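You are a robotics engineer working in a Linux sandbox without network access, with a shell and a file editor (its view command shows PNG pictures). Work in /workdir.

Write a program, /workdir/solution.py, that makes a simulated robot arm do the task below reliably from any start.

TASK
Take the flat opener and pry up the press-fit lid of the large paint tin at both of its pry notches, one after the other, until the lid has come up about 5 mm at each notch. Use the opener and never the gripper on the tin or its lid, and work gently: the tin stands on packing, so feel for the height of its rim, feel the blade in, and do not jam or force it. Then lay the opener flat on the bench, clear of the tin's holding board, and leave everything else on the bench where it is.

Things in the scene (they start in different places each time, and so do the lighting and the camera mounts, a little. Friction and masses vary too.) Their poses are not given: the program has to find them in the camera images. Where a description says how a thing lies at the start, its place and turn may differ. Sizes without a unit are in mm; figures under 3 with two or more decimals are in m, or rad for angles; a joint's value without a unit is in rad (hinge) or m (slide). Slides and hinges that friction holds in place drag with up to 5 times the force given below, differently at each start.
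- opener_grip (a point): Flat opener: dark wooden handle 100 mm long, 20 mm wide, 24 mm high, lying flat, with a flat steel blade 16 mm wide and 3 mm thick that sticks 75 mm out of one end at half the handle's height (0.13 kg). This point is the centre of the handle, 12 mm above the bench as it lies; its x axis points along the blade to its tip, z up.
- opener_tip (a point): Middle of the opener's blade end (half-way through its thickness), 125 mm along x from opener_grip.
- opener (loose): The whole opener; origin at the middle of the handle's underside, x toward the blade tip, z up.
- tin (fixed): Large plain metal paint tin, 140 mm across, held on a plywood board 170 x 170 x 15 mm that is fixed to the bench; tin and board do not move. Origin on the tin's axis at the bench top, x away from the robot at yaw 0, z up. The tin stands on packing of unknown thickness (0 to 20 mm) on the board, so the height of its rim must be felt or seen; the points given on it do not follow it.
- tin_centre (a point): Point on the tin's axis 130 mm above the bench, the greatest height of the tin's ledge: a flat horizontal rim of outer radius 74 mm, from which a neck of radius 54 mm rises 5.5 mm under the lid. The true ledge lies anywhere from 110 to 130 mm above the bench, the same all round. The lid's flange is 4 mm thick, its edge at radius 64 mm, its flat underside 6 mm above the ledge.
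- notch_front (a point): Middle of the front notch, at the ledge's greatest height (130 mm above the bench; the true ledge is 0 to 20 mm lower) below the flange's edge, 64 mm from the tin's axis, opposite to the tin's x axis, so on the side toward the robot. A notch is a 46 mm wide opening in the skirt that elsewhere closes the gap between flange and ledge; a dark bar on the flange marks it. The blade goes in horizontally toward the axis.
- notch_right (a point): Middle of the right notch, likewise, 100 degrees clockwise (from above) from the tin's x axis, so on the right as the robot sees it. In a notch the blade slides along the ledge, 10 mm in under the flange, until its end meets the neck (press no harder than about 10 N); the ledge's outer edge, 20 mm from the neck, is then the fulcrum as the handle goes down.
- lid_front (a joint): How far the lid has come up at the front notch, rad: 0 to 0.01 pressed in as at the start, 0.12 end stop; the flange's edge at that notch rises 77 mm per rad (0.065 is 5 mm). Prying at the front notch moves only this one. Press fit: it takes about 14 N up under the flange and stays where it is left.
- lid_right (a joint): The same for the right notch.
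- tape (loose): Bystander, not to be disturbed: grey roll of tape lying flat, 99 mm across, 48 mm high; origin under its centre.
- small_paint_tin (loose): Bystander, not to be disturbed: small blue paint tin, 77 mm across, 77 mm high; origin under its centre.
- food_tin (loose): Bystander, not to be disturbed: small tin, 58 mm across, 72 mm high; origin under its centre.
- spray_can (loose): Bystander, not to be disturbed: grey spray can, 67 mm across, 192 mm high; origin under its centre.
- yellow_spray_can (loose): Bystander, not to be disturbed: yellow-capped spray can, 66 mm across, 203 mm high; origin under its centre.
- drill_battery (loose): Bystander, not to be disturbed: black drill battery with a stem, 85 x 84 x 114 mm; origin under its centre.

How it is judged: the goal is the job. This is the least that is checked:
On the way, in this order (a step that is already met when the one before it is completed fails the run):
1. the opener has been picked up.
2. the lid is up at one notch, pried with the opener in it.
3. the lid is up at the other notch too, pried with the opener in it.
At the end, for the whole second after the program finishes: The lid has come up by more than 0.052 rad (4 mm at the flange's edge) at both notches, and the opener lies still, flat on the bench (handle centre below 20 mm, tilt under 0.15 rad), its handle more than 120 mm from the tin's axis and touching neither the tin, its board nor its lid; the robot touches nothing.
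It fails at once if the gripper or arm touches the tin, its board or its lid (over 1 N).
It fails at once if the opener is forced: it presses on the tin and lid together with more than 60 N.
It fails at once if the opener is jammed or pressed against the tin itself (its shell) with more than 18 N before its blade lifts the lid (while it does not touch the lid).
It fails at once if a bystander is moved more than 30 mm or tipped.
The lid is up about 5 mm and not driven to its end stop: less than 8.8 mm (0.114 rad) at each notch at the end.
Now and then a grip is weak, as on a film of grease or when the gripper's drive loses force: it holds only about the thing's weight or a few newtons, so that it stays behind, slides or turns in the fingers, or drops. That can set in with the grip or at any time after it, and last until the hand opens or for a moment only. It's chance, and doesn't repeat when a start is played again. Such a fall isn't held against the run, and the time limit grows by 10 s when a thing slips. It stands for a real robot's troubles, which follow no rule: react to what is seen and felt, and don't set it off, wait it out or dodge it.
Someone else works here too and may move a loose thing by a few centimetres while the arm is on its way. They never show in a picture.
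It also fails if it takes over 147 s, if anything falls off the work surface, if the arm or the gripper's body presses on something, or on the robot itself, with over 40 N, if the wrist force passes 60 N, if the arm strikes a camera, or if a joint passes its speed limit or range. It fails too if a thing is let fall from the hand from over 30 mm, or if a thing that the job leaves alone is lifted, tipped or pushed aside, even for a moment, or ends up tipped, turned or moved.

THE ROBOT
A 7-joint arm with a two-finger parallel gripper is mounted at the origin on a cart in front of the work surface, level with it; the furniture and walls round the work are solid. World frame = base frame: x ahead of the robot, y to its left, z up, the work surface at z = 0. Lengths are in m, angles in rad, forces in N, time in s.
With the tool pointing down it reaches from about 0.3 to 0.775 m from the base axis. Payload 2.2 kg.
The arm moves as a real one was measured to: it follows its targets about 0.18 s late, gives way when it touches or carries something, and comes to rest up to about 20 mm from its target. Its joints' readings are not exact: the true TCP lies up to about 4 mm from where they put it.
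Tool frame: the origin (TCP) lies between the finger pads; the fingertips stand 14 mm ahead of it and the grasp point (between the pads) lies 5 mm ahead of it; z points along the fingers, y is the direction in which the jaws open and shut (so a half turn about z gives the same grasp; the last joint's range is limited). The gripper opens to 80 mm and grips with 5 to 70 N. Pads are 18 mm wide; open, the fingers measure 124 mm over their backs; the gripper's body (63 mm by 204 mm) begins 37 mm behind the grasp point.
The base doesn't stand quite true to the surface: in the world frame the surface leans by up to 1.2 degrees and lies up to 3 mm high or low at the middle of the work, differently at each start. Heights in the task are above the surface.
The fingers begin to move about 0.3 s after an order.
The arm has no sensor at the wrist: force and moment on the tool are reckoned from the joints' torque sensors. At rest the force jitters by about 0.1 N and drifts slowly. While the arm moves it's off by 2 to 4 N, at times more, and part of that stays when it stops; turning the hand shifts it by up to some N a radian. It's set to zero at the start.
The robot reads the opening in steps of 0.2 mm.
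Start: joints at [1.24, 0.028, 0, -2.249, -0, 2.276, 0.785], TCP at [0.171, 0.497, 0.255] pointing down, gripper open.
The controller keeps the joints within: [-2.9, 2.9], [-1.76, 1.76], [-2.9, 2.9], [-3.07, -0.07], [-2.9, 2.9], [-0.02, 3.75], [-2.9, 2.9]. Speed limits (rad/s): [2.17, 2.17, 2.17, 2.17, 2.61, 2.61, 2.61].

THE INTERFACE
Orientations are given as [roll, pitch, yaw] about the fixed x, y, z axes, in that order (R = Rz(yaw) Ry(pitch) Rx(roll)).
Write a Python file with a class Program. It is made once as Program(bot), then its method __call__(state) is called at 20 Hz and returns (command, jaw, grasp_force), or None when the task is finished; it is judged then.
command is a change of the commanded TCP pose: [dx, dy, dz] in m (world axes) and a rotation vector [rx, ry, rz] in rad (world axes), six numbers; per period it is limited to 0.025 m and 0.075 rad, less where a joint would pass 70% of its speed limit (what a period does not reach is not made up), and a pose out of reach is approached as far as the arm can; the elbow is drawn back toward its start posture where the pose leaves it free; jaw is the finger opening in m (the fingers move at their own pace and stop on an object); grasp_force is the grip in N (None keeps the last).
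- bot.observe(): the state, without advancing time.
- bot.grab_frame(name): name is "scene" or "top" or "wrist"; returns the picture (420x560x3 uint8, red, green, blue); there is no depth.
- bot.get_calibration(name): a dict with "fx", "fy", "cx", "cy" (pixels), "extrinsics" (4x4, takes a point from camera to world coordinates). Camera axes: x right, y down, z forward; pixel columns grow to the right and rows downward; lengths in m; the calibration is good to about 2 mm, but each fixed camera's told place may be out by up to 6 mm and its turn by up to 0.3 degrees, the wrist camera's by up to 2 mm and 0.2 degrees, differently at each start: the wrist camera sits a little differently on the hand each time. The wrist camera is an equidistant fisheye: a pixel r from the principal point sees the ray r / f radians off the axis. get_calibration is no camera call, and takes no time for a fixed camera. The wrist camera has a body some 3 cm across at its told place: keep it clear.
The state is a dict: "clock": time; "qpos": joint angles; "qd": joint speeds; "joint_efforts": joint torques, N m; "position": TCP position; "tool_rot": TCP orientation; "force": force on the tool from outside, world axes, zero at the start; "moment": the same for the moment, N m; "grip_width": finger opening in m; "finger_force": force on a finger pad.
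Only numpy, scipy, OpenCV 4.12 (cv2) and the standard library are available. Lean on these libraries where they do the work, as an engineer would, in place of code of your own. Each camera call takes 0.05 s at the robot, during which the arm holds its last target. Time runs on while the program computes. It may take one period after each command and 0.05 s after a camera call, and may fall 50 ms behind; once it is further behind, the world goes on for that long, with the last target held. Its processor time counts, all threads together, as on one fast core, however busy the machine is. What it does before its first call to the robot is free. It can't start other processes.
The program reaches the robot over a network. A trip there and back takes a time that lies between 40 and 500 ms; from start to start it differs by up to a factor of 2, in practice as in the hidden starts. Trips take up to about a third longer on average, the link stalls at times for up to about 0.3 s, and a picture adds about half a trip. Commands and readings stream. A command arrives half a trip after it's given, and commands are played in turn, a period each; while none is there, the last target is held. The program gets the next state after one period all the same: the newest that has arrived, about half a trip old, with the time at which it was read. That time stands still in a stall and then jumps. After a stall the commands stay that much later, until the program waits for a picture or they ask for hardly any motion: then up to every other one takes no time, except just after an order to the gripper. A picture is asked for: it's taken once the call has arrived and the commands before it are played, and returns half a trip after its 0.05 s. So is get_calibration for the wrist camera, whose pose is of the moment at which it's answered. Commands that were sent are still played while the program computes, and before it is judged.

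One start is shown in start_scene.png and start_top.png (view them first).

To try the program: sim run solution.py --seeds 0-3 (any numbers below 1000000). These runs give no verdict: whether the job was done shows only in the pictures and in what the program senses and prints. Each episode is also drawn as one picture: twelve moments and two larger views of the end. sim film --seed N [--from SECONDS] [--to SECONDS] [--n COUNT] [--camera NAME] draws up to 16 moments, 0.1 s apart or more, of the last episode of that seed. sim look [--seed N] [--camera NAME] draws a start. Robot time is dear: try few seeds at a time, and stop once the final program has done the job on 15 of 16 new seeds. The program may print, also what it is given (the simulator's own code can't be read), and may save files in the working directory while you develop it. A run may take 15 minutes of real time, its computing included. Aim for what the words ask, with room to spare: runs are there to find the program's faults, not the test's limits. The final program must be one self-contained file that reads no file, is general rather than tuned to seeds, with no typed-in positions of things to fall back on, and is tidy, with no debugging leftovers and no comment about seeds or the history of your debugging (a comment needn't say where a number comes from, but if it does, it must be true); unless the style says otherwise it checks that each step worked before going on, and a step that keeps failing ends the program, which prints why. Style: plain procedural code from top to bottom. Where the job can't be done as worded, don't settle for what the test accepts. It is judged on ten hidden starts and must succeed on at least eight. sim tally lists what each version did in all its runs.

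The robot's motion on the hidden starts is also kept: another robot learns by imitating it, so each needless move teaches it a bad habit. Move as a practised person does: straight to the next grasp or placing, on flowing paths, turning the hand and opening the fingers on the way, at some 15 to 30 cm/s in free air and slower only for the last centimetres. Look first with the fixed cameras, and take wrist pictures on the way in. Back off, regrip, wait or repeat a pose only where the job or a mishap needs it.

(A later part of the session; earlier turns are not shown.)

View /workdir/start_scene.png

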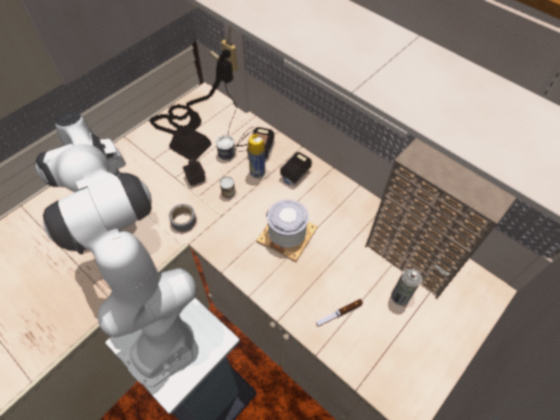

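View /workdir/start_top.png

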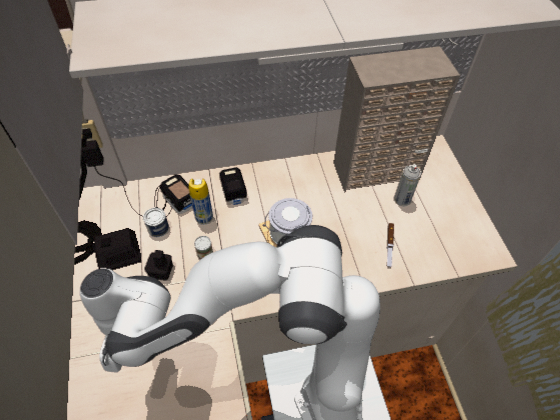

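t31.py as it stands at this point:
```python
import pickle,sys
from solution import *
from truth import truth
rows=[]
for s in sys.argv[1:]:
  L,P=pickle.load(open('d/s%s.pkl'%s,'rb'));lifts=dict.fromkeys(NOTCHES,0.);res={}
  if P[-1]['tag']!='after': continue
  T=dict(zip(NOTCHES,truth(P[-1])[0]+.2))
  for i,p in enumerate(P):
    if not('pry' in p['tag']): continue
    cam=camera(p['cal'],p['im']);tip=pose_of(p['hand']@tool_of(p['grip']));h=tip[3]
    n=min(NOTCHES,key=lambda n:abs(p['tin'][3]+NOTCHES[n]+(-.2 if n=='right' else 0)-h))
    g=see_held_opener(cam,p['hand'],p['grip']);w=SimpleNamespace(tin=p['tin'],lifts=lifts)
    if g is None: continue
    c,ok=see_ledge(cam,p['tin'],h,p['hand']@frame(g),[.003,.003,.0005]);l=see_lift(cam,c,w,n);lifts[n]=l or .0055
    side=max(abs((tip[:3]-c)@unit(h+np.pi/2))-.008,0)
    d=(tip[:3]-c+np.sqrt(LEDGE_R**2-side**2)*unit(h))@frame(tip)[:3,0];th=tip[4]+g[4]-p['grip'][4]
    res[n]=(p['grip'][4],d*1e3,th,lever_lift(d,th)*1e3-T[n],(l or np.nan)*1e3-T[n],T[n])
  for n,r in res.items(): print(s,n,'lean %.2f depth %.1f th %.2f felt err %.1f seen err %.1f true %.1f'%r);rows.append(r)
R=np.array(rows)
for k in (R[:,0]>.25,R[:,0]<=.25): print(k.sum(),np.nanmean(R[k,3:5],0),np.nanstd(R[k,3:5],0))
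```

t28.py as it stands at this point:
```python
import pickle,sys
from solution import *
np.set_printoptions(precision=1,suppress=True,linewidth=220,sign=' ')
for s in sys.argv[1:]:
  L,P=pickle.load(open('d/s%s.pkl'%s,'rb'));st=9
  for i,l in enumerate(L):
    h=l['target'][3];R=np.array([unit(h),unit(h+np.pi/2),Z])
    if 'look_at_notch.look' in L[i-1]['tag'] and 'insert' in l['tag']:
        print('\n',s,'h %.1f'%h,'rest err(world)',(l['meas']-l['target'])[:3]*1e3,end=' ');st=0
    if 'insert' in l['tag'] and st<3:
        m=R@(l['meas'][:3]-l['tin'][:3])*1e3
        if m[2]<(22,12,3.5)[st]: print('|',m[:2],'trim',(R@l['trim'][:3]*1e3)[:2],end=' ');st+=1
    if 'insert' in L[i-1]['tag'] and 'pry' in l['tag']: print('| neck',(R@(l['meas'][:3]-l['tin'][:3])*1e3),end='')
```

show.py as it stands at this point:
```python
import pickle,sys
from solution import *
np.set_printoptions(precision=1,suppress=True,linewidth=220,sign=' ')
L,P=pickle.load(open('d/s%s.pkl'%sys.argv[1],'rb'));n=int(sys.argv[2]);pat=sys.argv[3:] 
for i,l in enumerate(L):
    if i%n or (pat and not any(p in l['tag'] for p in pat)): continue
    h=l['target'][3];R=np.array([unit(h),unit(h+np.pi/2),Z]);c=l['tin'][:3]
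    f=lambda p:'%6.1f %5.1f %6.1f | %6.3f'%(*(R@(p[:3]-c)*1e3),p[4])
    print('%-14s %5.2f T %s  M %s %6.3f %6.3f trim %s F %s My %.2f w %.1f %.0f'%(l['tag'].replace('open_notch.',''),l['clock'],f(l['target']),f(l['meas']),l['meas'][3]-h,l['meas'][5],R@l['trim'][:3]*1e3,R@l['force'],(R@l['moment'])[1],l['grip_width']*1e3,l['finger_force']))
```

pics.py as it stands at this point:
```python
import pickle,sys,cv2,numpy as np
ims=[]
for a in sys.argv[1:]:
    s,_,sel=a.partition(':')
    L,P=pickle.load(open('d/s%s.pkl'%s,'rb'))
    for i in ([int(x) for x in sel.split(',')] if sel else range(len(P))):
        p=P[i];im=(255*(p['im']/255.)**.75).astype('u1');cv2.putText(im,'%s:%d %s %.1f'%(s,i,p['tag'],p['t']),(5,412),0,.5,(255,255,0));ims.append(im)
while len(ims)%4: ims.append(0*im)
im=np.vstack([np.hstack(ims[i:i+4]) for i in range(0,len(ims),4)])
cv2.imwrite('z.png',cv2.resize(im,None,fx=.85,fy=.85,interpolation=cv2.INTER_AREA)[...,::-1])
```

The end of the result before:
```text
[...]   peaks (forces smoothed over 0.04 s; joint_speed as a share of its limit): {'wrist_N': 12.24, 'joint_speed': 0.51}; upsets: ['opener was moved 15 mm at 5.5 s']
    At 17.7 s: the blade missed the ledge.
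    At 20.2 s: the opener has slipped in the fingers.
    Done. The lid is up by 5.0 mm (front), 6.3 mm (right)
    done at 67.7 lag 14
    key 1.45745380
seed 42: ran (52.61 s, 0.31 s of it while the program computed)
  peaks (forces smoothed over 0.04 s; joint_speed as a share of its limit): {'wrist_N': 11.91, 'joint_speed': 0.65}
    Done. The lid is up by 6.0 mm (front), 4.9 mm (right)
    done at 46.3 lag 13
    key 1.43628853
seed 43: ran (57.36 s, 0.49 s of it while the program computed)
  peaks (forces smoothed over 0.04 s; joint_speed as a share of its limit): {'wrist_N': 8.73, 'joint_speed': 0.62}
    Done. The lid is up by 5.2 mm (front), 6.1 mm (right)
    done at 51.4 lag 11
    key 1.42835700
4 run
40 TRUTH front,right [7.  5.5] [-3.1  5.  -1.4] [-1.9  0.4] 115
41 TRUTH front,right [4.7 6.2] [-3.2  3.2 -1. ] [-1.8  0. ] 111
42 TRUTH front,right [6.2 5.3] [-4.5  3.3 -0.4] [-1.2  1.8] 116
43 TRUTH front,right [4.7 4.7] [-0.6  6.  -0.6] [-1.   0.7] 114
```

```bash
cd /workdir && python3 t31.py 40 41 42 43; python3 t28.py 40 41 42 43; echo; python3 show.py 41 3 insert | head -28; python3 pics.py 41:1,2,3,4 43:0,1,2,3; grep picture last.txt
```

View /workdir/z.png

```text
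40 front lean 0.05 depth 23.1 th 0.59 felt err 0.7 seen err -0.2 true 7.2
40 right lean 0.06 depth 20.5 th 0.52 felt err -0.6 seen err -0.5 true 5.7
41 right lean 0.39 depth 19.8 th 0.60 felt err -0.6 seen err 0.4 true 6.4
41 front lean 0.39 depth 20.5 th 0.51 felt err -0.0 seen err 0.4 true 4.9
42 front lean 0.37 depth 20.9 th 0.59 felt err -0.0 seen err -1.0 true 6.4
42 right lean 0.38 depth 20.2 th 0.52 felt err -0.7 seen err -0.2 true 5.5
43 right lean 0.37 depth 22.1 th 0.51 felt err 0.9 seen err 0.9 true 4.9
43 front lean 0.37 depth 20.9 th 0.52 felt err 0.3 seen err 0.2 true 4.9
6 [-0.   0.1] [0.6 0.6]
2 [ 0.  -0.4] [0.7 0.2]

 40 h -0.2 rest err(world) [-1.9  3.9 -1.4] | [-68.8  -3.1] trim [-0.1 -0. ] | [-70.5  -1.2] trim [-0.1  0.5] | [-70.8  -0.8] trim [-0.1  0.8] | neck [-53.    1.5   0.6]
 40 h 1.2 rest err(world) [ 2.5  1.2 -0.7] | [-67.7   1.7] trim [ 0.   0.1] | [-67.4   2. ] trim [ 0.  -0.4] | [-67.7   1.7] trim [ 0.  -0.9] | neck [-53.1  -2.3   1.4]
 41 h 1.8 rest err(world) [-0.4  0.4 -4.3] | [-68.    0.1] trim [-0.1  0. ] | [-66.7  -0.2] trim [-0.1  0. ] | [-67.4  -0.2] trim [-0.1  0.1] 
 41 h 1.8 rest err(world) [ 1.3 -0.3 -2.1] | [-67.5  -0.4] trim [-0.2  0.2] | [-67.5  -0.3] trim [-0.2  0.3] | [-68.5   0.1] trim [-0.2  0.3] | neck [-52.4  -3.2   2.3]
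 41 h 0.4 rest err(world) [-0.1  2.6 -1.1] | [-69.2   2.8] trim [-0.1 -0.8] | [-69.    2.7] trim [-0.1 -1.1] | [-68.9   2.5] trim [-0.1 -1.7] | neck [-55.1  -4.8   1.8]
 42 h -0.1 rest err(world) [-1.1  3.3 -2.5] | [-68.9  -2.4] trim [-0.   0.2] | [-69.2  -2.3] trim [-0.   0.7] | [-69.4  -1.3] trim [-0.   1.1] | neck [-53.6   2.3  -0.2]
 42 h 1.3 rest err(world) [ 0.7 -1.2 -2.2] | [-67.1   1.9] trim [-0.  -0.3] | [-67.    1.7] trim [-0.  -0.7] | [-68.2   1.6] trim [-0.  -1.1] | neck [-54.2  -3.5   2.1]
 43 h 0.9 rest err(world) [ 2.4  0.9 -6.7] | [-65.9 -22.8] trim [ 0.  -0.4] | [-64.  -24.1] trim [ 0.  -0.6] | [-64.6 -23.6] trim [ 0.  -1.2] | neck [-49.9 -26.6   2.9]
 43 h 0.1 rest err(world) [ 1.6  3.3 -2.2] | [-72.1   0.9] trim [-0.  -0.2] | [-69.3   1. ] trim [-0.  -0.3] | [-70.5   1.3] trim [-0.  -0.6] | neck [-54.6  -0.9   0.4]
insert.glide   13.23 T  -55.3  10.4   65.0 |  0.391  M  -54.8  10.6   60.7 |  0.398  0.001  0.002 trim [-0.1 -0.2 -4. ] F [-4.1  2.  -1.2] My 0.71 w 19.5 70
insert.glide   14.28 T  -57.6   9.5   61.9 |  0.352  M  -54.7  10.4   60.8 |  0.398  0.003  0.001 trim [-0.1 -0.1 -4. ] F [-2.2  1.8 -1.5] My 0.42 w 19.5 70
insert.glide   14.42 T  -61.4   7.9   56.6 |  0.288  M  -54.7  10.2   60.8 |  0.398  0.006  0.001 trim [-0.1 -0.1 -4. ] F [-2.3  1.7 -1.4] My 0.43 w 19.5 70
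insert.glide   14.58 T  -65.0   6.4   51.0 |  0.224  M  -54.7  10.0   60.8 |  0.398  0.009  0.001 trim [-0.1 -0.1 -4. ] F [-2.3  1.7 -1.4] My 0.44 w 19.5 70
insert.glide   14.74 T  -68.2   4.8   45.1 |  0.160  M  -54.8   9.9   60.8 |  0.398  0.012  0.001 trim [-0.1 -0.1 -4. ] F [-2.3  1.6 -1.5] My 0.46 w 19.5 70
insert.glide   14.88 T  -71.1   3.2   38.7 |  0.095  M  -55.4   9.3   60.7 |  0.393  0.018 -0.001 trim [-0.1 -0.1 -4. ] F [-2.4  1.  -1.3] My 0.43 w 19.5 70
insert.glide   15.01 T  -73.0   1.6   31.2 |  0.031  M  -58.9   7.4   58.6 |  0.352  0.017  0.001 trim [-0.1 -0.1 -4. ] F [-0.5  1.5 -1.3] My -0.00 w 19.5 70
insert.glide   15.16 T  -72.8   0.4   24.0 | -0.015  M  -61.7   4.8   54.1 |  0.289  0.013  0.003 trim [-0.1 -0.1 -4. ] F [-0.5  1.1 -2.5] My -0.09 w 19.5 70
insert.glide   15.33 T  -70.6   0.0   19.1 | -0.030  M  -63.2   3.3   49.8 |  0.235  0.012  0.003 trim [-0.1 -0.1 -4. ] F [-1.3  2.2 -2. ] My -0.08 w 19.3 70
insert.feel    15.47 T  -70.0  -0.0   15.4 | -0.030  M  -66.4   2.8   45.5 |  0.179  0.008  0.005 trim [-0.1 -0.  -4. ] F [-2.5  1.1 -0.6] My 0.11 w 19.3 70
insert.feel    15.59 T  -70.0  -0.0   10.9 | -0.030  M  -68.7   2.4   41.8 |  0.129  0.005  0.005 trim [-0.1  0.  -4. ] F [-1.7  0.9 -0.2] My -0.10 w 19.3 70
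insert.feel    15.76 T  -70.0  -0.0    6.4 | -0.030  M  -70.4   2.1   36.3 |  0.058  0.001  0.005 trim [-0.1  0.  -4. ] F [-1.8  1.8 -0.4] My -0.21 w 19.3 70
insert.feel    15.94 T  -70.0  -0.0    2.3 | -0.030  M  -69.8   1.0   28.1 | -0.003 -0.002  0.003 trim [-0.1  0.  -4. ] F [-3.2  2.   0.9] My 0.05 w 19.3 70
insert.feel    16.07 T  -70.0  -0.0   -0.7 | -0.030  M  -68.0   0.1   20.2 | -0.021 -0.003  0.004 trim [-0.1  0.  -4. ] F [-3.4  1.4  0.8] My 0.05 w 19.3 70
insert.feel    16.23 T  -70.0  -0.0   -2.6 | -0.030  M  -66.6  -0.2   13.3 | -0.026 -0.003  0.005 trim [-0.1  0.  -4. ] F [-2.7  1.2  2. ] My 0.06 w 19.3 70
insert.feel    16.38 T  -70.0  -0.0   -3.8 | -0.030  M  -67.2  -0.1    8.9 | -0.026 -0.002  0.004 trim [-0.1  0.  -4. ] F [-1.9  0.7  2.3] My -0.08 w 19.3 70
insert.feel    16.54 T  -70.0  -0.0   -5.0 | -0.030  M  -67.5  -0.1    5.0 | -0.027 -0.001  0.002 trim [-0.1  0.1 -4. ] F [-1.9  0.9  2.2] My -0.07 w 19.3 70
insert.feel    16.69 T  -70.0  -0.0   -6.2 | -0.030  M  -67.3  -0.2    0.9 | -0.026 -0.000  0.000 trim [-0.1  0.1 -4. ] F [-1.7  1.5  2.3] My -0.10 w 19.3 70
insert.feel    16.82 T  -70.0  -0.0   -7.4 | -0.030  M  -67.1  -0.1   -2.3 | -0.026  0.001  0.000 trim [-0.1  0.1 -4. ] F [-2.1  1.5  2.7] My 0.01 w 19.3 70
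insert.feel    16.88 T  -70.0  -0.0   -8.6 | -0.030  M  -67.0   0.0   -3.7 | -0.026  0.001  0.000 trim [-0.1  0.1 -4. ] F [-2.1  1.9  2.4] My -0.03 w 19.3 70
insert.feel    17.09 T  -70.0  -0.0   -9.8 | -0.030  M  -66.8   0.1   -6.5 | -0.026  0.002 -0.000 trim [-0.1  0.1 -4. ] F [-2.1  1.7  1.9] My -0.06 w 19.3 70
insert.glide   35.94 T  -56.9  -0.6   67.2 |  0.363  M  -56.2  -1.8   67.1 |  0.394 -0.008  0.001 trim [-0.5 -0.2 -2.8] F [-3.6  2.7 -1.1] My 0.69 w 19.5 70
insert.glide   36.08 T  -60.5  -0.5   61.6 |  0.303  M  -56.2  -1.9   67.1 |  0.394 -0.007  0.001 trim [-0.4 -0.2 -2.8] F [-3.5  2.7 -1.2] My 0.69 w 19.5 70
insert.glide   36.23 T  -64.1  -0.4   55.4 |  0.239  M  -56.2  -1.9   67.1 |  0.394 -0.006  0.001 trim [-0.4 -0.1 -2.8] F [-3.5  2.7 -1.2] My 0.70 w 19.5 70
insert.glide   36.38 T  -67.5  -0.3   48.8 |  0.174  M  -56.2  -2.0   67.1 |  0.394 -0.005  0.001 trim [-0.3 -0.1 -2.8] F [-3.5  2.6 -1.3] My 0.70 w 19.5 70
insert.glide   36.54 T  -70.4  -0.2   41.9 |  0.110  M  -56.3  -2.3   67.1 |  0.393 -0.004 -0.001 trim [-0.3 -0.1 -2.8] F [-3.5  2.5 -1.3] My 0.67 w 19.5 70
insert.glide   36.66 T  -72.7  -0.1   34.0 |  0.046  M  -56.6  -3.1   67.0 |  0.386  0.001 -0.004 trim [-0.3 -0.1 -2.8] F [-2.7  3.3 -1.6] My 0.47 w 19.5 70
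insert.glide   36.73 T  -73.1  -0.0   25.7 | -0.008  M  -58.1  -3.4   65.3 |  0.363  0.004 -0.002 trim [-0.2 -0.1 -2.8] F [-2.4  2.8 -2.4] My 0.34 w 19.5 70
seed 40 drawn, picture: /workdir/pics/film_76_40.png
seed 41 drawn, picture: /workdir/pics/film_76_41.png
seed 42 drawn, picture: /workdir/pics/film_76_42.png
seed 43 drawn, picture: /workdir/pics/film_76_43.png
```

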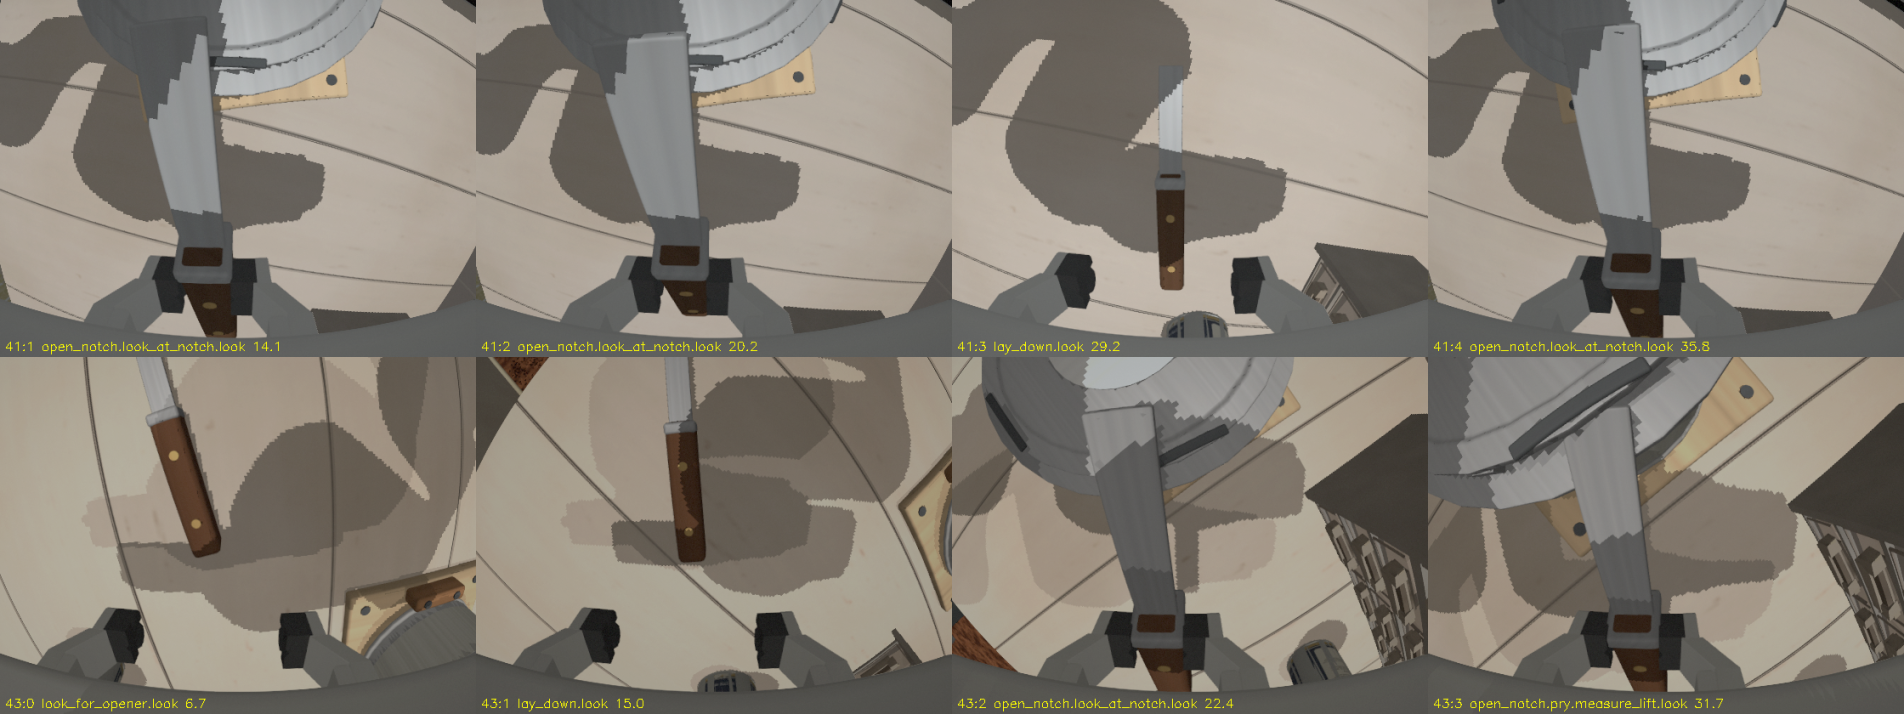

